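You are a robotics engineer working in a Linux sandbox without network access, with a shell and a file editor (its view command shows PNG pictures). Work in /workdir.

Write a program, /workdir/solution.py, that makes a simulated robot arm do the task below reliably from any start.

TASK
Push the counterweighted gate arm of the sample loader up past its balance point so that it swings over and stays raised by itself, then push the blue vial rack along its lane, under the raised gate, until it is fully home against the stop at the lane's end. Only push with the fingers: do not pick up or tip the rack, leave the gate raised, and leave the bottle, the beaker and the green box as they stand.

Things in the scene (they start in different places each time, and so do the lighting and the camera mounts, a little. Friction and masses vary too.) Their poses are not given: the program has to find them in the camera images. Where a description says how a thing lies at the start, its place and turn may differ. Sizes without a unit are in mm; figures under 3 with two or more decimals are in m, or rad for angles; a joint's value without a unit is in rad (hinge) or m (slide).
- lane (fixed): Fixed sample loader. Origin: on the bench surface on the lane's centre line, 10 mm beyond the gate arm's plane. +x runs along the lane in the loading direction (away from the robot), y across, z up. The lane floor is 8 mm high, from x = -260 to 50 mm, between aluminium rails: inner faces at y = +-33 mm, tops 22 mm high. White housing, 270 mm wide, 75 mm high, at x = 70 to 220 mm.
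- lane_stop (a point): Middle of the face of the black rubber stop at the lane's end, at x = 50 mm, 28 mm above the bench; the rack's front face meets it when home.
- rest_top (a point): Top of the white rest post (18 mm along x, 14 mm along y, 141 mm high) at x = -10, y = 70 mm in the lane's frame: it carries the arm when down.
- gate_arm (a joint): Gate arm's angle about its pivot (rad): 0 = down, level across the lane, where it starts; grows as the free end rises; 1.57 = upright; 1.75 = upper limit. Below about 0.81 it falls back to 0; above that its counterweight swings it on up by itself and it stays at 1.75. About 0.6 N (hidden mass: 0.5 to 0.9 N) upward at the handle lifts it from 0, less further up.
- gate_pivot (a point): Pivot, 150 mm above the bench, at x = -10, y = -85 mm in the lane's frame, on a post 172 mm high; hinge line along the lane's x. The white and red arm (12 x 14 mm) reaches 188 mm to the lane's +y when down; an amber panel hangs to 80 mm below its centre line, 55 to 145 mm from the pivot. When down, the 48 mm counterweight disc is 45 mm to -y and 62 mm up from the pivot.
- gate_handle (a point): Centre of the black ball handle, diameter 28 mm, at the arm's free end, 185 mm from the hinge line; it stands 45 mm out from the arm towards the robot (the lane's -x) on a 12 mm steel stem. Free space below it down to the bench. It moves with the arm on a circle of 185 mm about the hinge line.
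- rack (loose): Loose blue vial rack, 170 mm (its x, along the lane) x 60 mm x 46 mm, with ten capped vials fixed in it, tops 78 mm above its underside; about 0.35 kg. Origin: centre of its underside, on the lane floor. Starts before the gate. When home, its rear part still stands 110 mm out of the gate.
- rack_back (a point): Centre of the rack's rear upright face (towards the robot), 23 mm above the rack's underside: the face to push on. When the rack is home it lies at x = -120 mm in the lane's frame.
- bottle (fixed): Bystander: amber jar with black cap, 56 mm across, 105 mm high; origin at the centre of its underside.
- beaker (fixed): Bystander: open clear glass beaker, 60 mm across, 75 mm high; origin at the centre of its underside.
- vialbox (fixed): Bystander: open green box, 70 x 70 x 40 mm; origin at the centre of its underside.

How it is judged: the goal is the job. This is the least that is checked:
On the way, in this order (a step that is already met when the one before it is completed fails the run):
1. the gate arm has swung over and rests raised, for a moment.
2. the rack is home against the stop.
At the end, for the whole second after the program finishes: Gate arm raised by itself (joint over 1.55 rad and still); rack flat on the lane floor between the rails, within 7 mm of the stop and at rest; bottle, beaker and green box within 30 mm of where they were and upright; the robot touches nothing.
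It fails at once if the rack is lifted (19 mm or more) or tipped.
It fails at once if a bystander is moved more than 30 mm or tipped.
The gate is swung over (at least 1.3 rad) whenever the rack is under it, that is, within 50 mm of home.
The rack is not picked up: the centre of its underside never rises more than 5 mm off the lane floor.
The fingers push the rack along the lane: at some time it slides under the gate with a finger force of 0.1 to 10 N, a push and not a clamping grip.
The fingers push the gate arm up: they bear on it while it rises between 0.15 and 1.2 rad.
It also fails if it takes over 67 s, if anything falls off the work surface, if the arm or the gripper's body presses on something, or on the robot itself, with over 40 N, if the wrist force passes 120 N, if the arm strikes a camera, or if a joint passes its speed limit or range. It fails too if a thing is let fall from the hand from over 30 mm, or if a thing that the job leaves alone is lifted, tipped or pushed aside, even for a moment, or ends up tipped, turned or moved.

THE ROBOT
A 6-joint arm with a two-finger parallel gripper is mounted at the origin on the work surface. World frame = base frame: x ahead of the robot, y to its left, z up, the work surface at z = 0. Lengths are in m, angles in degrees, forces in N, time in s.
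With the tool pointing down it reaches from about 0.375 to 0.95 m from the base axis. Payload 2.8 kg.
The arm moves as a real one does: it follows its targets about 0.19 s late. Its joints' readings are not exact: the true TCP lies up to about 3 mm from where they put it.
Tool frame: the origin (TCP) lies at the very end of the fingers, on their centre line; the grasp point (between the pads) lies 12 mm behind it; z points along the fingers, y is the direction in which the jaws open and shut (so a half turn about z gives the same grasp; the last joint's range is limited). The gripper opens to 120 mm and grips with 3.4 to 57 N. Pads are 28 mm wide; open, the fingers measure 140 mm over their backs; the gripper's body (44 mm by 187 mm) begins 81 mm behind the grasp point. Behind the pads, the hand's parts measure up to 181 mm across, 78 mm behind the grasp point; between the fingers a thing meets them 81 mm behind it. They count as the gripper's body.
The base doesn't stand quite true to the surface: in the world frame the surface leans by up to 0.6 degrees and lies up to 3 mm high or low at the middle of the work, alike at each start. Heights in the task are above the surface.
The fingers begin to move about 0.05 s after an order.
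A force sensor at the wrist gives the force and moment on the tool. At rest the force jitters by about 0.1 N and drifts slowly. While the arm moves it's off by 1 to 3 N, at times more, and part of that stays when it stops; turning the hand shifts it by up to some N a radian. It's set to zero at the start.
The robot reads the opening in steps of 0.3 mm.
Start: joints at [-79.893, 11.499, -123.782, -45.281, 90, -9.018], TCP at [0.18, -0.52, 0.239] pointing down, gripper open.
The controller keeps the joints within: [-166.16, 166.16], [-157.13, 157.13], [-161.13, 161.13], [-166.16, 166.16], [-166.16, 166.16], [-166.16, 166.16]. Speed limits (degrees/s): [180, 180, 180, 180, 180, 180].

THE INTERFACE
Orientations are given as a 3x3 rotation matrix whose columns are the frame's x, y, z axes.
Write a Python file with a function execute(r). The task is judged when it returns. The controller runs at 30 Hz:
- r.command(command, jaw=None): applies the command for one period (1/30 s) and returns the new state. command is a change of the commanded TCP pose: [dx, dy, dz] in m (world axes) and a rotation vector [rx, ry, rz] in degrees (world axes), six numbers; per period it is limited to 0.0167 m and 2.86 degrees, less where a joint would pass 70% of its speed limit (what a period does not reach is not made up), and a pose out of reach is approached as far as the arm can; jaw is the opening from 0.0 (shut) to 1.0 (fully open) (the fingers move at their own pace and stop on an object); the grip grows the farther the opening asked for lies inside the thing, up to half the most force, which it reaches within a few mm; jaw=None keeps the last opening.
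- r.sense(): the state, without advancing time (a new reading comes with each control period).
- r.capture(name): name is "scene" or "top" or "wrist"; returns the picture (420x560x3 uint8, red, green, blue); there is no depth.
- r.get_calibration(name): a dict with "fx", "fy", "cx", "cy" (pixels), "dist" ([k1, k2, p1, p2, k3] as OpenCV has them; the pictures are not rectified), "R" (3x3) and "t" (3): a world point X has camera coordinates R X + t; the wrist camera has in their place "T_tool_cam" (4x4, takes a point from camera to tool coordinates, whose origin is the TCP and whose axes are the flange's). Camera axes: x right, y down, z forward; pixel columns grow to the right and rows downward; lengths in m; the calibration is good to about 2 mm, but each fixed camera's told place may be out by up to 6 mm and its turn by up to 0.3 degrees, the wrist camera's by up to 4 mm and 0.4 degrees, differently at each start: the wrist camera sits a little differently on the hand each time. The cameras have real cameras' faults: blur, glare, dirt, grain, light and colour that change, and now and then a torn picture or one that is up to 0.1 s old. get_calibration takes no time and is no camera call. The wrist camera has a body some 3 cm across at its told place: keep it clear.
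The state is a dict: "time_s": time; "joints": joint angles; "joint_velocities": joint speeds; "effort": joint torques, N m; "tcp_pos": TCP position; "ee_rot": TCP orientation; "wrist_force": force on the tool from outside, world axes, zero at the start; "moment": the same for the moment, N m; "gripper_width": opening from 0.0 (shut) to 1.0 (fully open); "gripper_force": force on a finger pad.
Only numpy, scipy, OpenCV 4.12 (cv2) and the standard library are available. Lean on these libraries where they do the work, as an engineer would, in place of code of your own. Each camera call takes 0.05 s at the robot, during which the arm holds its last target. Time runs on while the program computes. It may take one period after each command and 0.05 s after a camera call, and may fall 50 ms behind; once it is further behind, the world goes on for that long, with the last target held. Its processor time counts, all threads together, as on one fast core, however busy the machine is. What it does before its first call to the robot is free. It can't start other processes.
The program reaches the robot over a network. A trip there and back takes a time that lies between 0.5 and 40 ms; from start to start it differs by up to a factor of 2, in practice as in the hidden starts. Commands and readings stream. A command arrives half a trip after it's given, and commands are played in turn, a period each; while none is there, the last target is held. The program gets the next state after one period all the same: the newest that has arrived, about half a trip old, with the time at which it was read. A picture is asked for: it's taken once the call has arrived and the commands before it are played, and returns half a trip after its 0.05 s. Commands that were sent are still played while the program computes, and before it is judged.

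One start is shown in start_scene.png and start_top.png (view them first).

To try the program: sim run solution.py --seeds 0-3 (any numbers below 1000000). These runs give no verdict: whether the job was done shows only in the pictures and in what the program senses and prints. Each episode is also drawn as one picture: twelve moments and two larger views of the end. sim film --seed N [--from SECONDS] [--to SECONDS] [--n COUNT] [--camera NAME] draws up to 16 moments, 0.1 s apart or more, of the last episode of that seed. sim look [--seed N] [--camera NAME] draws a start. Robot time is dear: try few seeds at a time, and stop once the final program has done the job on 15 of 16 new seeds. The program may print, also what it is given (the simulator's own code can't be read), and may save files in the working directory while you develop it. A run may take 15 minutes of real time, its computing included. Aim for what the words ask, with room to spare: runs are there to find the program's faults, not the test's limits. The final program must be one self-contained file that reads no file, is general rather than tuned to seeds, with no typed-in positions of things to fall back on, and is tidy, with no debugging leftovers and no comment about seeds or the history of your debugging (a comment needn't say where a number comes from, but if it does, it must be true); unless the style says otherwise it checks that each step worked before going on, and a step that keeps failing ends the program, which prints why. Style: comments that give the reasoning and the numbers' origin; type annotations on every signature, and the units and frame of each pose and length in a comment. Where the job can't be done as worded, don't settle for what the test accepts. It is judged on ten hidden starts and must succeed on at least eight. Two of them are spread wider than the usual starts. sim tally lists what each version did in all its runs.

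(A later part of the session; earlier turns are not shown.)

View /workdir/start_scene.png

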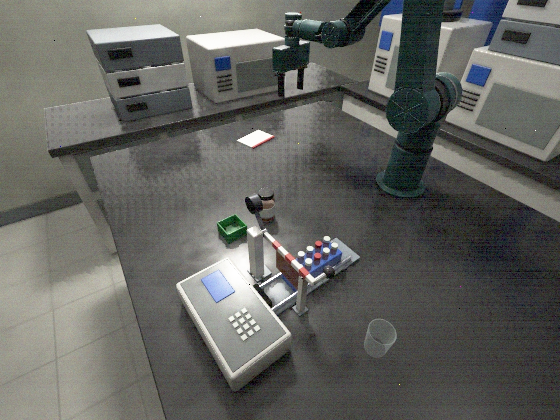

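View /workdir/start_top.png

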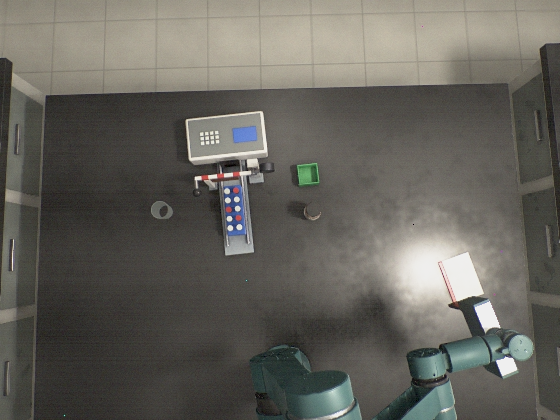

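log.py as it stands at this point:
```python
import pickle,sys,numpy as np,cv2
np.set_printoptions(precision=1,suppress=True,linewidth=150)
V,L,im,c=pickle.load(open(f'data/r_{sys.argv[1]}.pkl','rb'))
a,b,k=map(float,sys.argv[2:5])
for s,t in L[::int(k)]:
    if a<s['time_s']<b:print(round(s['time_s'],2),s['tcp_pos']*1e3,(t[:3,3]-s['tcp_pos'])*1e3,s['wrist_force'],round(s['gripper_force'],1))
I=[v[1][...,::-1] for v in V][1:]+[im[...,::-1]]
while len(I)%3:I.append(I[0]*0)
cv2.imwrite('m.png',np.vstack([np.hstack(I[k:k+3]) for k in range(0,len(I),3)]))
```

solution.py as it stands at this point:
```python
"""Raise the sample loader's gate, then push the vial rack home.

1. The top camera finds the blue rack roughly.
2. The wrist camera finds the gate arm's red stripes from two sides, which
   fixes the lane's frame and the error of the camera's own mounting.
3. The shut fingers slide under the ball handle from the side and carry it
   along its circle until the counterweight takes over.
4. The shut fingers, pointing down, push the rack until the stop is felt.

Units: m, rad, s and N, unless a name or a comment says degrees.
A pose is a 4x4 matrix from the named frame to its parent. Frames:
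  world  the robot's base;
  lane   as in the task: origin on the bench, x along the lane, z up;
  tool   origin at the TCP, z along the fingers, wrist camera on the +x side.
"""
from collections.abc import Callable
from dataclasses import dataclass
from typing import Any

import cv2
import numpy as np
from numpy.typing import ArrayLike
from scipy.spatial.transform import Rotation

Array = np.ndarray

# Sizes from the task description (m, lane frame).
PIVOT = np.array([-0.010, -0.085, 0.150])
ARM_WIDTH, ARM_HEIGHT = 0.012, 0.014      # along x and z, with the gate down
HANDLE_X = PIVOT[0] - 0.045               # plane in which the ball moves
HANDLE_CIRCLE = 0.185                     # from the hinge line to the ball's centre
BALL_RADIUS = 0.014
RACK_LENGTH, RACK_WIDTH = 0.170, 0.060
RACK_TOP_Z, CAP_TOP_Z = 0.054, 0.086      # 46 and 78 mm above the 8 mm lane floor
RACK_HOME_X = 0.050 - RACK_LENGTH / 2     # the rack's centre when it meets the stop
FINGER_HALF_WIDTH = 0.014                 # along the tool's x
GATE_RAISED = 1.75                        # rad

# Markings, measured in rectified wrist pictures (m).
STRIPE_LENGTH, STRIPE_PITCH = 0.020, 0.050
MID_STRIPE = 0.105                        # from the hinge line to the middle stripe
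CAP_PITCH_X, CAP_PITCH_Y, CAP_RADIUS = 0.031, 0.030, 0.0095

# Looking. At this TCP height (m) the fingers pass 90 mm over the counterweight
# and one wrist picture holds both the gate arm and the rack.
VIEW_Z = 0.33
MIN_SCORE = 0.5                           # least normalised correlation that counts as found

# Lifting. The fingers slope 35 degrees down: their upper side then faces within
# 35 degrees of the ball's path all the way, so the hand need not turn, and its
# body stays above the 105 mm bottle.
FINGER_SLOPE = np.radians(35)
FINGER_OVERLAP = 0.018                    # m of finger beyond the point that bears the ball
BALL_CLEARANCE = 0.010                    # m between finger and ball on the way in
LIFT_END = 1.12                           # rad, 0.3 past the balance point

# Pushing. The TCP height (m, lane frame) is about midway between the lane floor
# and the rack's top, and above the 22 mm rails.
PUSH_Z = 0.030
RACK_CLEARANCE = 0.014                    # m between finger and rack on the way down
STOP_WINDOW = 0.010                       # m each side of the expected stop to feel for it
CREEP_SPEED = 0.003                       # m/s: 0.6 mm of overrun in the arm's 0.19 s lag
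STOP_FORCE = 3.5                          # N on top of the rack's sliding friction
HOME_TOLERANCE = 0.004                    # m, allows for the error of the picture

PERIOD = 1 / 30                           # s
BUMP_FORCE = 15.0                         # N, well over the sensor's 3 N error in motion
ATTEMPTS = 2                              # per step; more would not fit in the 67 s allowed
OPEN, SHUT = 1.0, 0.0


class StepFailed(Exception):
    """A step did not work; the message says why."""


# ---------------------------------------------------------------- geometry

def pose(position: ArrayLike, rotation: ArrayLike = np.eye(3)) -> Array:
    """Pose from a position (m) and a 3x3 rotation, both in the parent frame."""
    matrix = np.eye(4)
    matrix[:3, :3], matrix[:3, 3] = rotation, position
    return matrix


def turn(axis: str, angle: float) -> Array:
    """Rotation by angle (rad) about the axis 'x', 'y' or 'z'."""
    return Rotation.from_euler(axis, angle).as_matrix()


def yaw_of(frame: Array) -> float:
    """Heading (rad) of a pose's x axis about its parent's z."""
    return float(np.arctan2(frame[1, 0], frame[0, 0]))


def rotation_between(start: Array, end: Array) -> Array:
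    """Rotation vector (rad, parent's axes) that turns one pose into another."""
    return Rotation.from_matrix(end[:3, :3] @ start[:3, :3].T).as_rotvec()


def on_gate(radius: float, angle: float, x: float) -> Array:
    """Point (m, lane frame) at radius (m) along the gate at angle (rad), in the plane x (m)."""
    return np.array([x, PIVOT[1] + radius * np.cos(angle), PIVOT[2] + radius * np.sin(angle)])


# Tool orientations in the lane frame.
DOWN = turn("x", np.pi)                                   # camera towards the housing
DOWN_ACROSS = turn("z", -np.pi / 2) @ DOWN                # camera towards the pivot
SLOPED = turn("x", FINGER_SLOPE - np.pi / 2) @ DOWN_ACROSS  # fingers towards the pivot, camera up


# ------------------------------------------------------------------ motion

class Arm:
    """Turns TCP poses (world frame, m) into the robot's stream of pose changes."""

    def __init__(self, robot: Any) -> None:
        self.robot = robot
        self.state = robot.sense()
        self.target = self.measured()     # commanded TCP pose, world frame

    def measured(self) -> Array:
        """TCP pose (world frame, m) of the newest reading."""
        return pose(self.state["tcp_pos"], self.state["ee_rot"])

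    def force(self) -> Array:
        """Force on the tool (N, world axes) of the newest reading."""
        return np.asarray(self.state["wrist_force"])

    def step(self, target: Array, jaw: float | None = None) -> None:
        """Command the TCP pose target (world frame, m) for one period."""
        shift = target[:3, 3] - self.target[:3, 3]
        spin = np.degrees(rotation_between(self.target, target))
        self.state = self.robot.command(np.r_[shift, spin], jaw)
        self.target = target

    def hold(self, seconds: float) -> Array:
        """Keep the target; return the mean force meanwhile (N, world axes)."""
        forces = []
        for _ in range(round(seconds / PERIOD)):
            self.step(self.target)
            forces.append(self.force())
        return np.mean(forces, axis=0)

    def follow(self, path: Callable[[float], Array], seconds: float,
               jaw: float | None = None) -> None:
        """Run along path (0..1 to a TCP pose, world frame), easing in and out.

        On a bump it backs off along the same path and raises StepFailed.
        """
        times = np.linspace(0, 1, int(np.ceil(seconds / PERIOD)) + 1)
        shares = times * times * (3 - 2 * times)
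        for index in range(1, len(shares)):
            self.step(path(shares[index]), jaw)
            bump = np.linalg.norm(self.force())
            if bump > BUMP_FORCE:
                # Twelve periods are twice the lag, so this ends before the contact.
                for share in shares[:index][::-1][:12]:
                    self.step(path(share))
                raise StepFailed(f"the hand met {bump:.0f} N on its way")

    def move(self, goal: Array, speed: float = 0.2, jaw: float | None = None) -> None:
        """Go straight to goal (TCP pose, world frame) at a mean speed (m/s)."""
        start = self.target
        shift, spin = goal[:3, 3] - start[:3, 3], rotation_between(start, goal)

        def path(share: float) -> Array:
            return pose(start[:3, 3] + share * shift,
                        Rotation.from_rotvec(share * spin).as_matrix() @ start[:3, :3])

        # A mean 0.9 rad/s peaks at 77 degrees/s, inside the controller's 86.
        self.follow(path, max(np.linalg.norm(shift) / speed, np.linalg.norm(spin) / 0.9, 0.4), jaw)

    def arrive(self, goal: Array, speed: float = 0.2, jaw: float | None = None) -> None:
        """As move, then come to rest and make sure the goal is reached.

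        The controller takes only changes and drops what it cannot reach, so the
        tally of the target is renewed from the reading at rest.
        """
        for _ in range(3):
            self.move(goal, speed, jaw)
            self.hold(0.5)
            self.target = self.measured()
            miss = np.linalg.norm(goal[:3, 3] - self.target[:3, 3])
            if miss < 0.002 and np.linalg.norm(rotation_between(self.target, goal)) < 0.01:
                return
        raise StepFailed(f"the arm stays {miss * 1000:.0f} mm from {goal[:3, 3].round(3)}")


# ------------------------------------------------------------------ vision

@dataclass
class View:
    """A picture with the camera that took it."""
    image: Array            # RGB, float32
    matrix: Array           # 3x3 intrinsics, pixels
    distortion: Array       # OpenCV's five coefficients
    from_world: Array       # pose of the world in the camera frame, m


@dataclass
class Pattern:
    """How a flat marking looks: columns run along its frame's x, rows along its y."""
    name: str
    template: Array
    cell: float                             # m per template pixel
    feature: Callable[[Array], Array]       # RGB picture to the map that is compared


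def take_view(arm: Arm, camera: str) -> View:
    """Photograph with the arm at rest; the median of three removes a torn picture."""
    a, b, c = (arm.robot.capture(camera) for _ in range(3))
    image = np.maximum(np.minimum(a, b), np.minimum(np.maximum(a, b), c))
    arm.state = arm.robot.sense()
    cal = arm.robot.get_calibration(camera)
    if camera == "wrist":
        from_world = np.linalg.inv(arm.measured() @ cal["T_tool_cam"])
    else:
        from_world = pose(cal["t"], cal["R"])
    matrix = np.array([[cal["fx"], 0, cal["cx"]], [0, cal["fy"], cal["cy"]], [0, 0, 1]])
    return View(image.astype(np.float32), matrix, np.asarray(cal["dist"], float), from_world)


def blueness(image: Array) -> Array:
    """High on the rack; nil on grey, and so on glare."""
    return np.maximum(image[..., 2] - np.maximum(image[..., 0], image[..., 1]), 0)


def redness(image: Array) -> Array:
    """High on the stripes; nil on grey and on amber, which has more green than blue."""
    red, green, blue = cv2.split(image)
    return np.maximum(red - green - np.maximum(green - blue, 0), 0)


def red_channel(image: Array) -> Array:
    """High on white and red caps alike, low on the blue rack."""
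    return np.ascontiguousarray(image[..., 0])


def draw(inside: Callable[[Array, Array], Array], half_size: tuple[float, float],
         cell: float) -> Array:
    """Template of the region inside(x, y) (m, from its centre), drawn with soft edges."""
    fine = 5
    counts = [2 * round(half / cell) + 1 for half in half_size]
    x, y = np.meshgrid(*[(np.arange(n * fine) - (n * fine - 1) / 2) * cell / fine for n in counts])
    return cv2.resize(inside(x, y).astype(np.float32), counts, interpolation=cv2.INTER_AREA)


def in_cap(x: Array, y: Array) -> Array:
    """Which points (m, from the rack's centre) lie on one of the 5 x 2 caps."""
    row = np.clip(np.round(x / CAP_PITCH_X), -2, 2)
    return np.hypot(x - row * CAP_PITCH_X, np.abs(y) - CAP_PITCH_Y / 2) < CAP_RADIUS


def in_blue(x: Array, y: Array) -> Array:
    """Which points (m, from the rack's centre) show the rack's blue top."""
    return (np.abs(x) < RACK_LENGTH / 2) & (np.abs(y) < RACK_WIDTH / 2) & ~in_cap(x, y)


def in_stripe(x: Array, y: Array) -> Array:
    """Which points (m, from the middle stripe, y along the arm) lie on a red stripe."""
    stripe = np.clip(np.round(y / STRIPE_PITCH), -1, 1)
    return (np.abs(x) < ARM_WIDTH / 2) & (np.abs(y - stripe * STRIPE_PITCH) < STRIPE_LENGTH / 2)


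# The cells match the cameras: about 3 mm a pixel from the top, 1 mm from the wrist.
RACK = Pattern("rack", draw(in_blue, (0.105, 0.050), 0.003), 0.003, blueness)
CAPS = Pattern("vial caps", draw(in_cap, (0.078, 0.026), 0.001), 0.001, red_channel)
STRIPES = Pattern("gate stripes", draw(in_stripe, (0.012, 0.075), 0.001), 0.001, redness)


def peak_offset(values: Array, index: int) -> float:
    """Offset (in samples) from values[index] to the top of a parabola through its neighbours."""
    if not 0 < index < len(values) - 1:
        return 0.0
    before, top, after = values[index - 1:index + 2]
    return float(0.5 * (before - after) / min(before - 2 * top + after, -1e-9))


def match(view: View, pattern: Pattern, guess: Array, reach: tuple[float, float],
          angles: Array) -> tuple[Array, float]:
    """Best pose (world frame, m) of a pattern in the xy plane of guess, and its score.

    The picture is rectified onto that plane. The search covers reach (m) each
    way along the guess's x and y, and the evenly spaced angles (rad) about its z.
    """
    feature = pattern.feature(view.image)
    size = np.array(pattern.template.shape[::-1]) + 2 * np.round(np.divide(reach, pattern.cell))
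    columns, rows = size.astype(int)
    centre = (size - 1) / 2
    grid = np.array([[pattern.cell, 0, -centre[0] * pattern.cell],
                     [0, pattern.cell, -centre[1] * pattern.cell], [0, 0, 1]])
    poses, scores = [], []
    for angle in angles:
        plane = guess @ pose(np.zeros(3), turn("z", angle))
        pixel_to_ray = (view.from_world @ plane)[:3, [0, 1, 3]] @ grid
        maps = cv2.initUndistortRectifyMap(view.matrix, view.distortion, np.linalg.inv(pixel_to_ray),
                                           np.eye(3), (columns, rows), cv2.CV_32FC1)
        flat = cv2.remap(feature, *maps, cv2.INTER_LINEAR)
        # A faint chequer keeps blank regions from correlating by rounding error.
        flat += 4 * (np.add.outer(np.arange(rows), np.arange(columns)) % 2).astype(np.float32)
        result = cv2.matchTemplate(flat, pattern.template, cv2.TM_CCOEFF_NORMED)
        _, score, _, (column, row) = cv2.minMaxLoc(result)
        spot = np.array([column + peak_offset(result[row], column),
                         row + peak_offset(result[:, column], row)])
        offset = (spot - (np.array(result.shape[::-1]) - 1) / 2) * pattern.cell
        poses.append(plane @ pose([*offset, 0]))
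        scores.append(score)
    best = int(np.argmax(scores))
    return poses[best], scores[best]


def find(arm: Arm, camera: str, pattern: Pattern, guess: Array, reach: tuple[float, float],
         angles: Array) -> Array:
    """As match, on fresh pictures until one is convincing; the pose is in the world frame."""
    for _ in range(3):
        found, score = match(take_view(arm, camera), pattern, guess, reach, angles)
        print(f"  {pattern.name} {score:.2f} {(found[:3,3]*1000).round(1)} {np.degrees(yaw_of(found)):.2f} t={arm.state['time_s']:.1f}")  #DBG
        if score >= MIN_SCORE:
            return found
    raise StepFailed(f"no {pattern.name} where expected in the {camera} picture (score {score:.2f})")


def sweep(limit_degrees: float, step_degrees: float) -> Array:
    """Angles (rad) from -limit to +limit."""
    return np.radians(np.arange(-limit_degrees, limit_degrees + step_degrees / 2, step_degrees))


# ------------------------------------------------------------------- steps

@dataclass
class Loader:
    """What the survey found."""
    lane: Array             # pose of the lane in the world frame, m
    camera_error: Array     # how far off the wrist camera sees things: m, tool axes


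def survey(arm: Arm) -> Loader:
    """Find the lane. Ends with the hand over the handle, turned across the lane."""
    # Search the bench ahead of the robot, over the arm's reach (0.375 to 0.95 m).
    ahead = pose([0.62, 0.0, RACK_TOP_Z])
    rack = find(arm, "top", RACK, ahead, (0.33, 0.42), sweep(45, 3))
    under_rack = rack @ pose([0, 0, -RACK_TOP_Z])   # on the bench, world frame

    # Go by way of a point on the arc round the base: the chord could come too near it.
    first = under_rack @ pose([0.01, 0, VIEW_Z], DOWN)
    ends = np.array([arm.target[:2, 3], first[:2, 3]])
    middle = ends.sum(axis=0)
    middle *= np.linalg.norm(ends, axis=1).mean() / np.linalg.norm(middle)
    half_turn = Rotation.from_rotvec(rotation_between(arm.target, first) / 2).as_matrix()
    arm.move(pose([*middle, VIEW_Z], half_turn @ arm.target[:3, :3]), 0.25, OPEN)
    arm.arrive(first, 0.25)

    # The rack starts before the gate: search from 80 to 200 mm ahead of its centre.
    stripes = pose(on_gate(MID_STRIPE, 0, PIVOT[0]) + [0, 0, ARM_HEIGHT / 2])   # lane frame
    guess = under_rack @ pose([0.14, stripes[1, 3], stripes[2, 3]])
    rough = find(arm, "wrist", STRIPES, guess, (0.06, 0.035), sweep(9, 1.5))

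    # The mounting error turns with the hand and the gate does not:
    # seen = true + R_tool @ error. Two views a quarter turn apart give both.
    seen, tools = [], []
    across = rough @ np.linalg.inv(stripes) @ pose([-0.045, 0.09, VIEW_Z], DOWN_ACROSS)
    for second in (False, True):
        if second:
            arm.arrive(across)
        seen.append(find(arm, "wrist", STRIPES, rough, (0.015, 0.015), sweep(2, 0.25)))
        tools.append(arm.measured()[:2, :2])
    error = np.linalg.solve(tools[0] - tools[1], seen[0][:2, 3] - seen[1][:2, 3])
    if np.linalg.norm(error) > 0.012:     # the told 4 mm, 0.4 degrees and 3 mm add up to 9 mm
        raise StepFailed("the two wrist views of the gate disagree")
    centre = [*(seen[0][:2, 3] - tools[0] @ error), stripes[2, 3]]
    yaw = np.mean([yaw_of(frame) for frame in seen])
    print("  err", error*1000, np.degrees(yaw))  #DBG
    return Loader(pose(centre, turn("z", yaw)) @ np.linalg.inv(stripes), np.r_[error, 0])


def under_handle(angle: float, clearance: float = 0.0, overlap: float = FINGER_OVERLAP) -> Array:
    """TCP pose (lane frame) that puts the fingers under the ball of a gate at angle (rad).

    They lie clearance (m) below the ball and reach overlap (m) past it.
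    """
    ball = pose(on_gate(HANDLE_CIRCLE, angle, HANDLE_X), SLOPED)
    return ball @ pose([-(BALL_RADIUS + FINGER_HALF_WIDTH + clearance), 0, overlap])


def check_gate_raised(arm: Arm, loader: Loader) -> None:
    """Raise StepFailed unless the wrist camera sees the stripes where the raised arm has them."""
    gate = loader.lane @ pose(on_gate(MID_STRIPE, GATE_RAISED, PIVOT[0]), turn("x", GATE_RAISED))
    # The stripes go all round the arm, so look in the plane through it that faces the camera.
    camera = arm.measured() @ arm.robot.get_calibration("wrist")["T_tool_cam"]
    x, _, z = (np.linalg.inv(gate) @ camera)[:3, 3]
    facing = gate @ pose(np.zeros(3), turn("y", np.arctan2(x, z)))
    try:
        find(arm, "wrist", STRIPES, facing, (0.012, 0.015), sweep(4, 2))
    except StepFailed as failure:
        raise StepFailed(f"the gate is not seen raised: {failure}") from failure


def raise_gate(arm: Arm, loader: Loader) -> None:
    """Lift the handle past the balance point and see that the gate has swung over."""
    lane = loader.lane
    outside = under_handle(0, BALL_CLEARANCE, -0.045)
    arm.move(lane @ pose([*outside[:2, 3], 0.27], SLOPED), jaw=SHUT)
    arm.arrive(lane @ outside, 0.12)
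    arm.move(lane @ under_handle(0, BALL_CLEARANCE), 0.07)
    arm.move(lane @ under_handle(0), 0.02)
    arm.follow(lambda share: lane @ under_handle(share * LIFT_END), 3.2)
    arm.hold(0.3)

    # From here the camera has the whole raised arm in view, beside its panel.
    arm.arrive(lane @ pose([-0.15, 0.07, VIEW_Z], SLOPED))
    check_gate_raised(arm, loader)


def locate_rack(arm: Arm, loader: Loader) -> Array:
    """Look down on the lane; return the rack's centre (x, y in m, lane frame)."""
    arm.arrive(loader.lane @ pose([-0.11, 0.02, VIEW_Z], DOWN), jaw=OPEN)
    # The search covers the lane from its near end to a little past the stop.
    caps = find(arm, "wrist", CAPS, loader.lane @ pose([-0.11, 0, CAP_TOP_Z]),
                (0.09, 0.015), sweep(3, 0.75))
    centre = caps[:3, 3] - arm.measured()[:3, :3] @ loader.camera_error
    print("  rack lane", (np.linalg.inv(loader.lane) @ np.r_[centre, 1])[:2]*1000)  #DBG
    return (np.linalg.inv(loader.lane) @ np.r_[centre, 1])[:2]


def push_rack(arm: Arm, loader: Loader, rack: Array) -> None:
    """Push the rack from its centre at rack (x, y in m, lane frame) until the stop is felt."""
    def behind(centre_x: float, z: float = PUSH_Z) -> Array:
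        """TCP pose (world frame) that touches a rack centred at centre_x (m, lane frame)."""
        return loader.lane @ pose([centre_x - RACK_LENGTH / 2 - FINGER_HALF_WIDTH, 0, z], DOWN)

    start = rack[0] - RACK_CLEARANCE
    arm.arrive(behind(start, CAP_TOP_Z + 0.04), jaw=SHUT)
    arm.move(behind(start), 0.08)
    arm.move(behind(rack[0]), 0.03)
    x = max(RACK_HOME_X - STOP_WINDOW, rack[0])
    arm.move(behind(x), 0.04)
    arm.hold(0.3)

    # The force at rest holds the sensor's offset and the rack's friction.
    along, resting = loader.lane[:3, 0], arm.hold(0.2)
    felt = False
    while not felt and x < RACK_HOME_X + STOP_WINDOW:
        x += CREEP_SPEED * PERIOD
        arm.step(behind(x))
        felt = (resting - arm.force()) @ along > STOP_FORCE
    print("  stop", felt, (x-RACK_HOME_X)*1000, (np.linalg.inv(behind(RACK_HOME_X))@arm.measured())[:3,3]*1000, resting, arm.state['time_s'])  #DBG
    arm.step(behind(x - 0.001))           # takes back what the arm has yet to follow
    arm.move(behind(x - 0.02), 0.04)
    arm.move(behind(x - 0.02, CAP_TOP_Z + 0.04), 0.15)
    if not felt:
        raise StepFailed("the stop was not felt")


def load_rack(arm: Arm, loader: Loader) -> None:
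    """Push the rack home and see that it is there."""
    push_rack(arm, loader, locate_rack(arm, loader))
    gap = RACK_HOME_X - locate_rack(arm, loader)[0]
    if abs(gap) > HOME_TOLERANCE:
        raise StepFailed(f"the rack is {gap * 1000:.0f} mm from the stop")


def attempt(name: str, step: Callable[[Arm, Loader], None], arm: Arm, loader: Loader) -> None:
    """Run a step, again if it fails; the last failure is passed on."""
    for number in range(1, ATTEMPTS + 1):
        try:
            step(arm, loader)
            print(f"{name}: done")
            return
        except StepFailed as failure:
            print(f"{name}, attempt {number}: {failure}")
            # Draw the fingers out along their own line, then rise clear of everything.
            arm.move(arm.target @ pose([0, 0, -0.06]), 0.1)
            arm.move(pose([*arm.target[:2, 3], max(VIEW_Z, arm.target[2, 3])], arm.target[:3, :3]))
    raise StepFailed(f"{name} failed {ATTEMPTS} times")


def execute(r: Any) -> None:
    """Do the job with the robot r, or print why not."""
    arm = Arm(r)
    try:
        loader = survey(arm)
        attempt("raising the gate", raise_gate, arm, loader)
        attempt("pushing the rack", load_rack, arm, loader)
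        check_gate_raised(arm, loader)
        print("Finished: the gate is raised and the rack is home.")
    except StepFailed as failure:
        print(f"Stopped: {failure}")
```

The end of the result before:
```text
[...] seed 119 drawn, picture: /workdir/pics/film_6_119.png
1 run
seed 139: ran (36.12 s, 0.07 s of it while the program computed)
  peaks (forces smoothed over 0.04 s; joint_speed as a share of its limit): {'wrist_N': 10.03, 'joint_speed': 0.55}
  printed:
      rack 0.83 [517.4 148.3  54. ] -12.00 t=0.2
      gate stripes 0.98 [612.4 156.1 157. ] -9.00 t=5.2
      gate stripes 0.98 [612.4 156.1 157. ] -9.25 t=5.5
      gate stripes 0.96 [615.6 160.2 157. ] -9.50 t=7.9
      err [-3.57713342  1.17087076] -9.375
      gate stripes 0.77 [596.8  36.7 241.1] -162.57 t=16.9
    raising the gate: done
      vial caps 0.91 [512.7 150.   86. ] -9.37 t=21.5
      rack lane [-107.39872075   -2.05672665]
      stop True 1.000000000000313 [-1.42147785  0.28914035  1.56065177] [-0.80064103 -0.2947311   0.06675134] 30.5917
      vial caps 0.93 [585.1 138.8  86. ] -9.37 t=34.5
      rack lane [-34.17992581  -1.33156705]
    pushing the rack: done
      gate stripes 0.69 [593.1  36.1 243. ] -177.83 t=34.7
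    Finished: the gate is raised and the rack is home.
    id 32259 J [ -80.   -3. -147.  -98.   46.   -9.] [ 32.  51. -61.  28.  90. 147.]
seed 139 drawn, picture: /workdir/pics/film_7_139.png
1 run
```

```bash
cd /workdir; python3 - <<'E'
import pickle,numpy as np
from solution import *
np.set_printoptions(precision=1,suppress=True,linewidth=150)
V,L,im,c=pickle.load(open('data/r_12822.pkl','rb'))
for s,t in L[95::2]:print(round(s['time_s'],2),s['tcp_pos']*1e3,t[:3,3]*1e3,np.degrees(rotation_between(pose(s['tcp_pos'],s['ee_rot']),t)),s['joints'])
E
python3 log.py 15341 16 22 3
```

```text
3.48 [ 503.5 -157.1  331.6] [ 501.4 -157.1  330. ] [ 0.   0.3 -0.1] [ -26.8   -0.5 -119.5  -29.2   90.1  -29.9]
3.55 [ 503.5 -157.1  331.6] [ 501.4 -157.1  330. ] [ 0.   0.3 -0.1] [ -26.8   -0.5 -119.5  -29.2   90.1  -29.9]
3.62 [ 503.5 -157.2  331.5] [ 501.4 -157.1  330. ] [ 0.1  0.3 -0.1] [ -26.8   -0.5 -119.5  -29.2   90.1  -29.9]
3.68 [ 503.5 -157.2  331.6] [ 501.4 -157.1  330. ] [ 0.1  0.3 -0.1] [ -26.8   -0.5 -119.5  -29.2   90.1  -29.9]
3.75 [ 503.4 -157.2  331.5] [ 501.4 -157.1  330. ] [ 0.1  0.3 -0.1] [ -26.8   -0.5 -119.5  -29.2   90.1  -29.9]
3.82 [ 503.4 -157.3  331.5] [ 503.3 -157.2  331.4] [ 0.  0. -0.] [ -26.8   -0.5 -119.5  -29.2   90.   -29.9]
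3.88 [ 503.4 -157.3  331.5] [ 502.9 -157.2  331.1] [ 0.   0.1 -0. ] [ -26.8   -0.5 -119.5  -29.2   90.   -29.9]
3.95 [ 503.4 -157.3  331.5] [ 502.4 -157.2  330.8] [ 0.1  0.1 -0. ] [ -26.8   -0.5 -119.5  -29.2   90.   -29.9]
4.02 [ 503.4 -157.3  331.5] [ 501.9 -157.1  330.4] [ 0.1  0.2 -0.1] [ -26.8   -0.5 -119.5  -29.2   90.   -29.9]
4.08 [ 503.  -157.2  331. ] [ 501.5 -157.1  330.1] [ 0.1  0.2 -0.1] [ -26.8   -0.5 -119.5  -29.2   90.   -29.8]
4.15 [ 502.2 -156.9  330. ] [ 501.4 -157.1  330. ] [ 0.   0.1 -0.1] [ -26.8   -0.5 -119.6  -29.2   90.   -29.8]
4.22 [ 501.4 -156.5  329.1] [ 501.4 -157.1  330. ] [-0.  -0.1 -0.1] [ -26.8   -0.5 -119.7  -29.1   90.   -29.8]
4.28 [ 501.  -156.4  328.6] [ 501.4 -157.1  330. ] [-0.  -0.1 -0.1] [ -26.8   -0.5 -119.7  -29.    90.   -29.8]
4.35 [ 500.8 -156.2  328.4] [ 501.4 -157.1  330. ] [-0.1 -0.2 -0.1] [ -26.8   -0.5 -119.7  -29.    90.   -29.8]
4.42 [ 500.6 -156.2  328.2] [ 501.4 -157.1  330. ] [-0.1 -0.2 -0. ] [ -26.8   -0.5 -119.7  -29.    90.   -29.8]
4.48 [ 500.5 -156.1  328.1] [ 501.4 -157.1  330. ] [-0.1 -0.2 -0. ] [ -26.8   -0.5 -119.7  -29.    90.   -29.8]
4.55 [ 500.4 -156.1  328. ] [ 501.4 -157.1  330. ] [-0.1 -0.2 -0. ] [ -26.8   -0.5 -119.7  -29.    90.   -29.8]
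4.62 [ 500.4 -156.1  328. ] [ 501.4 -157.1  330. ] [-0.1 -0.3 -0. ] [ -26.8   -0.5 -119.7  -29.    90.   -29.8]
16.08 [599.3 182.  291. ] [-32.9  38.6  22.5] [-1.  -2.7  0.7] 0.0
16.18 [584.  199.1 300.6] [-33.9  38.3  22.1] [ 1.2 -0.7  0.4] 0.0
16.28 [567.3 217.5 310.9] [-28.   31.   17.8] [ 2.2 -1.3  2.7] 0.0
16.38 [552.6 233.2 319.5] [-15.6  17.7  10.5] [-0.8  0.4 -0.1] 0.0
16.48 [543.1 243.2 325.2] [-6.1  7.7  4.8] [0.2 0.4 2.8] 0.0
16.58 [539.2 247.2 327.4] [-2.2  3.7  2.6] [-0.2 -0.1  1.1] 0.0
16.68 [537.7 248.7 328.1] [-0.7  2.2  1.9] [ 0.1 -0.8  0.2] 0.0
16.78 [537.2 249.5 328.7] [-0.3  1.3  1.3] [ 0.3 -0.6  0.7] 0.0
17.1 [536.8 250.7 329.2] [ 0.3 -0.8 -0.4] [ 0.2 -0.4  0.5] 0.0
17.2 [536.8 250.8 329.3] [ 0.7 -1.6 -0.4] [ 0.2 -0.5  0.8] 0.0
17.3 [536.8 250.8 330.8] [ 1.5 -2.9 -1.9] [ 0.3 -0.7  0.1] 0.0
17.4 [537.8 251.5 331.9] [ 1.6 -5.6 -3. ] [ 0.1 -0.3  0. ] 0.0
17.5 [537.5 250.8 330.9] [ 3.5 -7.4 -1.9] [-0.   0.3  1.1] 0.0
17.6 [538.2 250.7 331.1] [  4.6 -10.3  -2.1] [-0.6  0.1 -0.6] 0.0
17.7 [539.4 249.1 331.4] [  5.3 -12.1  -2.3] [-0.5  0.9 -0.1] 0.0
17.8 [541.7 246.1 332. ] [  5.3 -12.7  -2.8] [0.4 1.  1.4] 0.0
17.9 [543.5 242.8 332. ] [  5.7 -13.3  -2.7] [-0.1  0.1  0.3] 0.0
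18.0 [545.5 239.2 332.1] [  6.1 -13.7  -2.7] [-0.5 -0.8  0.6] 0.0
18.1 [547.7 235.3 332.3] [  6.4 -13.8  -2.8] [ 0.1 -0.9  1. ] 0.0
18.2 [549.9 231.1 332.4] [  6.6 -13.7  -2.8] [-0.9 -1.3  0.8] 0.0
18.3 [552.2 226.9 332.6] [  6.6 -13.4  -2.9] [-0.4 -1.2  1.4] 0.0
18.4 [554.6 222.7 332.8] [  6.5 -12.9  -3.1] [-0.1 -1.7  0. ] 0.0
18.5 [557.  218.7 333.1] [  6.2 -12.3  -3.3] [-0.6  0.1  0.6] 0.0
18.6 [559.4 214.8 333.4] [  5.7 -11.6  -3.5] [-0.3 -0.5  1.5] 0.0
18.7 [561.6 211.2 333.6] [  5.  -10.7  -3.7] [ 1.7  0.5 -0.3] 0.0
18.8 [563.9 208.1 333.6] [ 4.  -9.7 -3.7] [-1.  -0.   2.4] 0.0
18.9 [563.7 204.9 331. ] [ 5.2 -8.1 -1. ] [ 0.6  0.  -0.2] 0.0
19.0 [565.4 202.7 331.9] [ 4.  -6.8 -1.9] [-0.3 -1.3  1.5] 0.0
19.1 [566.5 201.1 332.7] [ 3.  -5.4 -2.7] [-0.7  0.4  0.5] 0.0
19.2 [567.1 200.3 333.4] [ 2.4 -4.5 -3.4] [ 0.4 -0.6  0.4] 0.0
19.3 [567.6 199.3 333.9] [ 1.9 -3.6 -3.9] [ 0.1 -0.4 -0.1] 0.0
19.4 [568.2 198.4 334.2] [ 1.3 -2.7 -4.2] [-0.3 -0.2  1.1] 0.0
19.5 [568.7 197.7 333.7] [ 0.8 -2.  -3.7] [-0.   0.3  0.5] 0.0
19.6 [568.7 197.2 332.1] [0.  0.1 0.4] [-0.2  0.2  0.4] 0.0
19.7 [568.8 196.9 331.3] [ 0.1 -0.   0.6] [ 0.3 -0.   0.6] 0.0
19.8 [569.  196.7 330.6] [ 0.2 -0.3  0.3] [0.3 0.2 0.5] 0.0
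19.9 [569.1 196.2 329.8] [ 0.3 -0.3  0.4] [-0.4  0.1  0.8] 0.0
20.0 [569.3 195.6 328.8] [0.2 0.1 1.2] [-0.2  0.1  0.7] 0.0
20.1 [569.4 195.3 328.1] [0.1 0.4 1.9] [-0.1 -0.2  0.3] 0.0
20.2 [569.5 195.1 327.9] [0.  0.6 2.1] [-0.4 -0.   0.9] 0.0
20.3 [569.5 195.1 327.8] [0.  0.6 2.2] [-0.2  0.1  0.8] 0.0
20.4 [569.5 195.1 327.8] [0.  0.6 2.2] [-0.3  0.1  1. ] 0.0
20.5 [569.5 195.1 327.8] [ 0. -0.  0.] [-0.3 -0.   0.6] 0.0
20.6 [569.5 195.1 327.8] [-0.   0.2  0.5] [-0.2  0.   0.7] 0.0
20.7 [569.5 195.1 327.8] [0.  0.4 1.4] [-0.2  0.1  0.8] 0.0
20.8 [569.5 195.1 327.8] [0.  0.6 2. ] [-0.2  0.2  0.6] 0.0
20.9 [569.9 195.2 328.1] [-0.4  0.5  1.9] [0.2 0.  0.7] 0.0
21.0 [570.2 195.2 328.4] [-0.7  0.5  1.6] [-0.   0.   0.5] 0.0
21.1 [570.3 195.3 328.5] [-0.8  0.4  1.5] [-0.3  0.1  0.4] 0.0
21.2 [570.4 195.3 328.6] [-0.9  0.5  1.4] [-0.3 -0.1  0.6] 0.0
21.3 [570.5 195.3 328.7] [-1.   0.4  1.3] [-0.3  0.1  0.8] 0.0
21.62 [570.5 195.3 330.5] [-0.3 -0.1 -2. ] [-0.1  0.1  0.7] 0.0
21.72 [570.5 195.3 330.6] [-4.2 -0.2 -8.6] [-0.3 -0.2  0.2] 0.0
21.82 [571.7 195.4 331.5] [-12.9  -0.5 -22.6] [0.1 0.6 2. ] 0.0
21.92 [566.9 195.1 323.5] [-18.8  -0.4 -32.8] [0.6 0.2 0.7] 0.0
```

```bash
cd /workdir; python3 - <<'E'
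s=open('solution.py').read()
def rep(a,b):
    global s
    assert s.count(a)==1,a
    s=s.replace(a,b)
rep('''        self.target = self.measured()     # commanded TCP pose, world frame
''','''        # Commanded TCP pose, world frame. The first reading sags some 9 mm from it,
        # so only the heading, which does not sag, is taken from the reading.
        self.target = pose(START_TCP, turn("z", yaw_of(self.measured())) @ DOWN)
''')
rep('''PERIOD = 1 / 30                           # s
''','''PERIOD = 1 / 30                           # s
START_TCP = (0.18, -0.52, 0.239)          # m, world frame: the robot's stated start, pointing down
ARRIVED_SHIFT, ARRIVED_TURN = 0.005, 0.02  # m, rad: the arm was seen to rest up to 3 mm off
''')
rep('''        The controller takes only changes and drops what it cannot reach, so the
        tally of the target is renewed from the reading at rest.
''','''        The controller takes only changes and drops what it cannot reach, so after
        a miss the tally of the target is renewed from the reading.
''')
rep('''            self.target = self.measured()
            miss = np.linalg.norm(goal[:3, 3] - self.target[:3, 3])
            if miss < 0.002 and np.linalg.norm(rotation_between(self.target, goal)) < 0.01:
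                return
''','''            here = self.measured()
            miss = np.linalg.norm(goal[:3, 3] - here[:3, 3])
            if miss < ARRIVED_SHIFT and np.linalg.norm(rotation_between(here, goal)) < ARRIVED_TURN:
                return
            self.target = here
''')
rep('''SLOPED = turn("x", FINGER_SLOPE - np.pi / 2) @ DOWN_ACROSS  # fingers towards the pivot, camera up
''','''# Fingers towards the pivot, camera up.
SLOPED = turn("z", FINGER_SKEW) @ turn("x", FINGER_SLOPE - np.pi / 2) @ DOWN_ACROSS
''')
rep('''FINGER_OVERLAP = 0.018 ''','''FINGER_SKEW = np.radians(15)              # hand swung towards the robot: spares joint 6's range
FINGER_OVERLAP = 0.018 ''')
rep('''def locate_rack(arm: Arm, loader: Loader) -> Array:
    """Look down on the lane; return the rack's centre (x, y in m, lane frame)."""''','''def locate_rack(arm: Arm, loader: Loader) -> float:
    """Look down on the lane; return the x of the rack's centre (m, lane frame)."""''')
rep("return (np.linalg.inv(loader.lane) @ np.r_[centre, 1])[:2]\n","return float((np.linalg.inv(loader.lane) @ np.r_[centre, 1])[0])\n")
rep('''rack: Array) -> None:
    """Push the rack from its centre at rack (x, y in m, lane frame) until the stop is felt."""''','''rack_x: float) -> None:
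    """Push the rack, now centred at rack_x (m, lane frame), until the stop is felt."""''')
rep('''    start = rack[0] - RACK_CLEARANCE
    arm.arrive(behind(start, CAP_TOP_Z + 0.04), jaw=SHUT)
    arm.move(behind(start), 0.08)
    arm.move(behind(rack[0]), 0.03)
    x = max(RACK_HOME_X - STOP_WINDOW, rack[0])
    arm.move(behind(x), 0.04)
''','''    # Come down behind the rack, meet it gently and slide it until just short of the stop.
    x = RACK_HOME_X - STOP_WINDOW
    meet = min(rack_x, x)
    arm.arrive(behind(meet - RACK_CLEARANCE, CAP_TOP_Z + 0.04), jaw=SHUT)
    arm.arrive(behind(meet - RACK_CLEARANCE), 0.07)
    arm.move(behind(meet), 0.02)
    arm.move(behind(x), 0.04)
''')
rep("locate_rack(arm, loader)[0]","locate_rack(arm, loader)")
rep('''    arm.move(lane @ under_handle(0, BALL_CLEARANCE), 0.07)''','''    arm.arrive(lane @ under_handle(0, BALL_CLEARANCE), 0.06)''')
open('solution.py','w').write(s)
E
cat solution.py tail.py > dev.py; for s in 113 139 132; do sim run dev.py --seeds $s; done; sim film --seed 139 --from 10.5 --to 16 --n 12 --camera wrist
```

```text
seed 113: ran (32.34 s, 0.08 s of it while the program computed)
  peaks (forces smoothed over 0.04 s; joint_speed as a share of its limit): {'wrist_N': 8.06, 'joint_speed': 0.47}
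  printed:
      rack 0.83 [ 491.4 -157.6   54. ] 3.00 t=0.2
      gate stripes 0.96 [ 597.8 -140.3  157. ] 3.00 t=3.1
      gate stripes 0.97 [ 597.8 -140.6  157. ] 3.00 t=3.3
      gate stripes 0.95 [ 592.9 -140.4  157. ] 2.50 t=5.8
      err [2.23183813 2.62369567] 2.750000000000001
      gate stripes 0.83 [ 597.1 -264.1  250.9] -146.51 t=15.5
    raising the gate: done
      vial caps 0.86 [ 490.5 -165.2   86. ] 2.75 t=18.0
      rack lane [-118.32016212    0.5462121 ]
      stop True -0.6999999999997355 [-1.48893212 -0.32875472  0.44660749] [-1.57637089 -0.19429196 -0.31486652] 27.7417
      vial caps 0.95 [ 573.8 -160.4   86. ] 2.75 t=30.7
      rack lane [-34.88834668   1.34567716]
    pushing the rack: done
      gate stripes 0.73 [ 602.6 -260.4  248.1] -165.51 t=31.0
    Finished: the gate is raised and the rack is home.
    id 12822 J [ -80.   -5. -151. -115.   35.  -39.] [  11.   58. -114.  -29.   90.   79.]
seed 113 drawn, picture: /workdir/pics/film_8_113.png
1 run
seed 139: ran (33.42 s, 0.07 s of it while the program computed)
  peaks (forces smoothed over 0.04 s; joint_speed as a share of its limit): {'wrist_N': 8.77, 'joint_speed': 0.54}
  printed:
      rack 0.83 [517.4 148.3  54. ] -12.00 t=0.2
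      gate stripes 0.97 [612.5 156.2 157. ] -9.00 t=4.3
      gate stripes 0.98 [612.5 156.2 157. ] -9.50 t=4.6
      gate stripes 0.96 [615.6 160.1 157. ] -9.50 t=7.0
      err [-3.47206693  1.1027599 ] -9.5
      gate stripes 0.76 [596.4  36.7 242. ] -158.77 t=16.7
    raising the gate: done
      vial caps 0.91 [512.6 149.9  86. ] -9.50 t=19.2
      rack lane [-107.49705157   -2.56037852]
      stop True -0.2999999999997241 [-1.29831529 -0.32195408  0.63981621] [-0.97004031 -0.43301755  0.13762056] 28.7917
      vial caps 0.93 [585.4 138.3  86. ] -9.50 t=31.8
      rack lane [-33.76719617  -1.99069849]
    pushing the rack: done
      gate stripes 0.70 [593.3  36.2 243.4] -177.77 t=32.0
    Finished: the gate is raised and the rack is home.
    id 32259 J [ -80.   -2. -146.  -99.   39.   -9.] [ 35.  45. -79.  11.  90. 135.]
seed 139 drawn, picture: /workdir/pics/film_9_139.png
1 run
seed 132: ran (33.17 s, 0.07 s of it while the program computed)
  peaks (forces smoothed over 0.04 s; joint_speed as a share of its limit): {'wrist_N': 9.87, 'joint_speed': 0.47}
  printed:
      rack 0.90 [520.3  36.8  54. ] 9.00 t=0.2
      gate stripes 0.93 [612.9  70.5 157. ] 9.00 t=3.9
      gate stripes 0.94 [612.9  70.3 157. ] 9.50 t=4.2
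      gate stripes 0.94 [612.   73.7 157. ] 9.00 t=6.7
      err [-1.56219033  1.92260232] 9.25
      gate stripes 0.83 [634.  -47.9 244.6] -139.94 t=16.4
    raising the gate: done
      vial caps 0.90 [516.7  35.4  86. ] 9.25 t=18.9
      rack lane [-110.50385674    0.97271885]
      stop True -0.5999999999997327 [-1.44329476 -0.24274511  0.53924659] [-0.70845708 -0.516652    0.26380516] 28.5083
      vial caps 0.94 [591.8  47.9  86. ] 9.25 t=31.5
      rack lane [-34.45199152   1.28474707]
    pushing the rack: done
      gate stripes 0.75 [632.2 -48.8 244.9] -159.01 t=31.8
    Finished: the gate is raised and the rack is home.
    id 8555 J [ -80.   -4. -152. -106.   35.  -19.] [  31.   46. -111.  -29.   90.  102.]
seed 132 drawn, picture: /workdir/pics/film_10_132.png
1 run
picture: /workdir/pics/part_2_139.png
```

View /workdir/pics/part_2_139.png

View /workdir/pics/film_8_113.png

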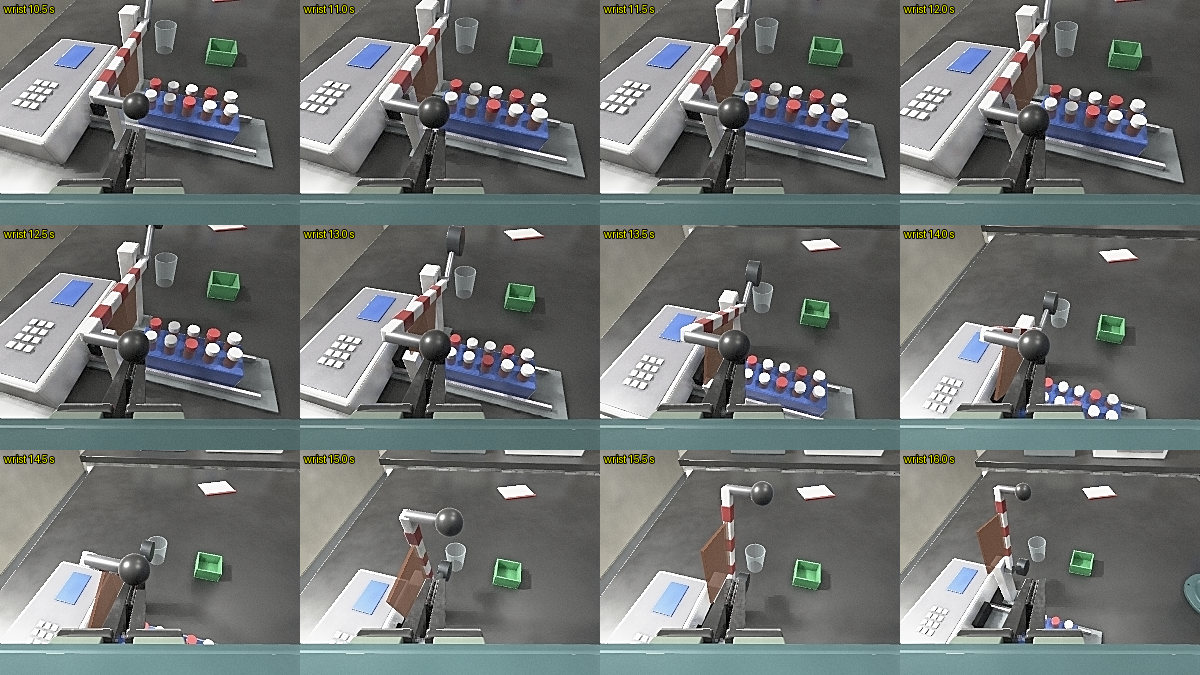

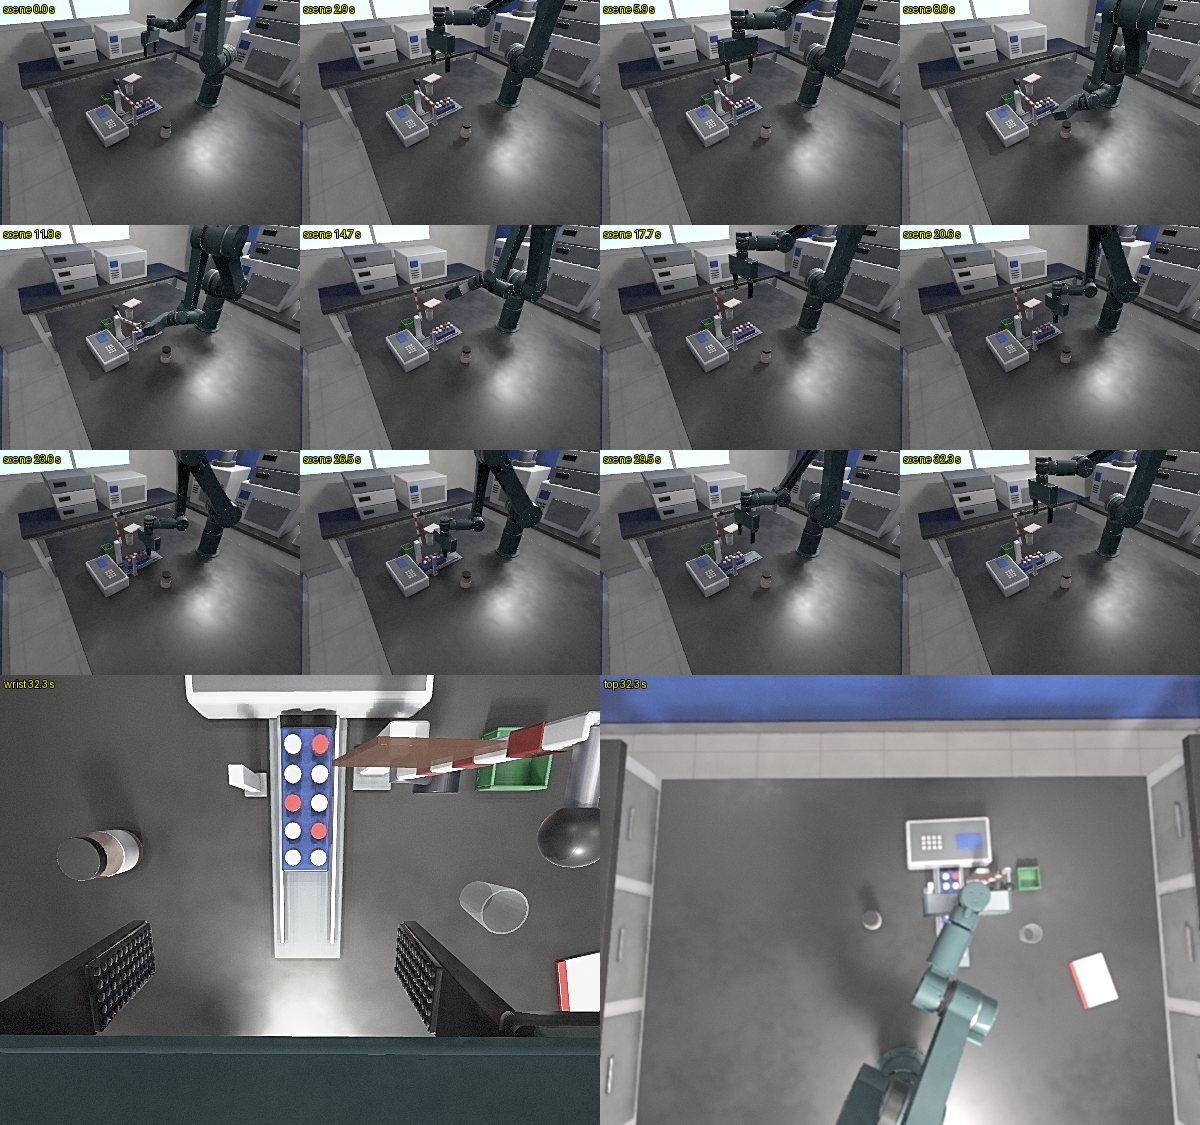

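```bash
cd /workdir; cat > kin2.py <<'E'
import pickle,glob,numpy as np
import solution as S
from solution import *
from scipy.optimize import least_squares
np.set_printoptions(precision=3,suppress=True,linewidth=160)
D=[s for f in glob.glob('data/r_*.pkl') for s,t in pickle.load(open(f,'rb'))[1][::25]]
def fk(p,q):
    d1,a,b,d,o,L=p
    R1=turn('z',q[0]);u=lambda t:R1@[np.sin(t),0,np.cos(t)];ey=R1[:,1]
    t2=q[1];t3=t2-q[2];t4=t3+q[3]
    w1=np.array([0,0,d1])+a*u(t2)+b*u(t3);w2=w1+o*ey+d*u(t4)
    R=R1@turn('y',t4)@turn('z',-(q[4]-np.pi/2)*SG)@turn('y',np.pi/2)@turn('z',q[5]+np.pi)
    return w2+L*R[:,2],R,w1,w2
best=None
for SG in(1,-1):
    r=least_squares(lambda p:np.ravel([fk(p,np.radians(s['joints']))[0]-s['tcp_pos'] for s in D]),[.35,.42,.37,.2,.086,.27])
    e=max(np.abs(fk(r.x,np.radians(s['joints']))[1]-s['ee_rot']).max() for s in D);print(SG,r.x,np.abs(r.fun).max(),e)
    if best is None or r.cost<best[0]:best=(r.cost,SG,r.x)
_,SG,p=best
def ik(T,q):
    f=lambda q:np.r_[fk(p,q)[0]-T[:3,3],Rotation.from_matrix(fk(p,q)[1]@T[:3,:3].T).as_rotvec()*.3]
    r=least_squares(f,q);return r.x,r.cost
for sk in(0,15):
 S.SLOPED=turn('z',np.radians(sk))@turn('x',FINGER_SLOPE-np.pi/2)@DOWN_ACROSS
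 for x in(.59,.72):
  for y,yaw in((-.24,18),(-.24,-5),(0,18),(0,-18),(.24,-18),(.24,5)):
    lane=pose([x,y,0],turn('z',np.radians(yaw)));Q=[];Z=[];c=0
    for T in(under_handle(0,.01,-.045),under_handle(0,.01),under_handle(1.12),pose([-.15,.07,.33],S.SLOPED)):
        q,k=ik(lane@T,np.radians([20,30,-110,-50,45,110]));Q.append(np.degrees(q));Z.append(fk(p,q)[2][2]);c=max(c,k)
    print(sk,x,y,yaw,np.min(Q,0).round(),np.max(Q,0).round(),'w1z',round(min(Z),3),c>1e-8)
E
python3 kin2.py
```

```text
1 [ 0.072  0.361  0.339  0.217  0.05  -0.089] 0.12862734275070348 1.6392384917421639
-1 [0.33  0.419 0.369 0.2   0.086 0.24 ] 2.017874756177207e-11 1.205443080423696e-15
0 0.59 -0.24 18 [ -19.   26. -151. -140.   39.   37.] [  -1.   67. -132. -121.   49.   59.] w1z 0.143 False
0 0.59 -0.24 -5 [ -13.    3. -137.  -76.   35.   76.] [   3.   45. -123.  -52.   36.  104.] w1z 0.261 False
0 0.59 0 18 [   9.   -4. -144.  -80.   35.   75.] [  28.   44. -130.  -50.   36.  106.] w1z 0.266 False
0 0.59 0 -18 [  11.   15. -101.   -5.   44.  134.] [ 22.  43. -83.  21.  51. 146.] w1z 0.376 False
0 0.59 0.24 -18 [ 30.  36. -70.  25.  57. 152.] [ 39.  66. -35.  44.  64. 160.] w1z 0.397 False
0 0.59 0.24 5 [ 32.  20. -94.  -2.  43. 132.] [ 43.  48. -75.  21.  50. 144.] w1z 0.373 False
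0 0.72 -0.24 18 [ -15.   29. -131. -117.   39.   42.] [  -1.   64. -111. -103.   47.   60.] w1z 0.147 False
0 0.72 -0.24 -5 [ -11.   18. -117.  -59.   35.   80.] [   3.   51. -101.  -44.   36.  103.] w1z 0.263 False
0 0.72 0 18 [   8.   14. -128.  -74.   35.   72.] [  22.   50. -113.  -58.   36.   97.] w1z 0.244 False
0 0.72 0 -18 [  9.  30. -78.   7.  43. 131.] [ 19.  58. -54.  24.  49. 142.] w1z 0.371 False
0 0.72 0.24 -18 [ 25.  53. -40.  41.  53. 149.] [ 33.  86.   0.  57.  59. 155.] w1z 0.392 True
0 0.72 0.24 5 [ 27.  31. -76.   3.  41. 125.] [ 37.  59. -53.  19.  46. 138.] w1z 0.36 False
15 0.59 -0.24 18 [ -25.   34. -154. -161.   50.   20.] [  -5.   75. -131. -137.   64.   36.] w1z 0.105 False
15 0.59 -0.24 -5 [ -15.   13. -147. -113.   36.   51.] [   3.   58. -129.  -93.   42.   79.] w1z 0.188 False
15 0.59 0 18 [   8.    8. -154. -120.   35.   50.] [  28.   58. -136.  -94.   42.   81.] w1z 0.192 False
15 0.59 0 -18 [  13.    9. -115.  -25.   38.  116.] [ 25.  40. -98.   6.  44. 133.] w1z 0.347 False
15 0.59 0.24 -18 [ 32.  30. -83.  11.  48. 141.] [ 42.  57. -55.  34.  55. 150.] w1z 0.382 False
15 0.59 0.24 5 [  34.   14. -109.  -24.   37.  113.] [ 46.  44. -91.   4.  42. 130.] w1z 0.34 False
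15 0.72 -0.24 18 [ -18.   33. -134. -136.   49.   25.] [  -4.   69. -114. -118.   59.   37.] w1z 0.109 False
15 0.72 -0.24 -5 [ -12.   23. -127.  -93.   36.   55.] [   3.   59. -108.  -80.   41.   77.] w1z 0.19 False
15 0.72 0 18 [   6.   22. -135. -108.   37.   48.] [  22.   60. -116.  -94.   43.   71.] w1z 0.172 False
15 0.72 0 -18 [ 10.  23. -95. -17.  37. 112.] [ 21.  51. -75.   5.  42. 128.] w1z 0.336 False
15 0.72 0.24 -18 [ 28.  44. -61.  21.  45. 136.] [ 36.  80.  -8.  43.  50. 145.] w1z 0.374 False
15 0.72 0.24 5 [ 28.  24. -93. -25.  36. 104.] [ 39.  53. -75.  -4.  39. 121.] w1z 0.318 False
```

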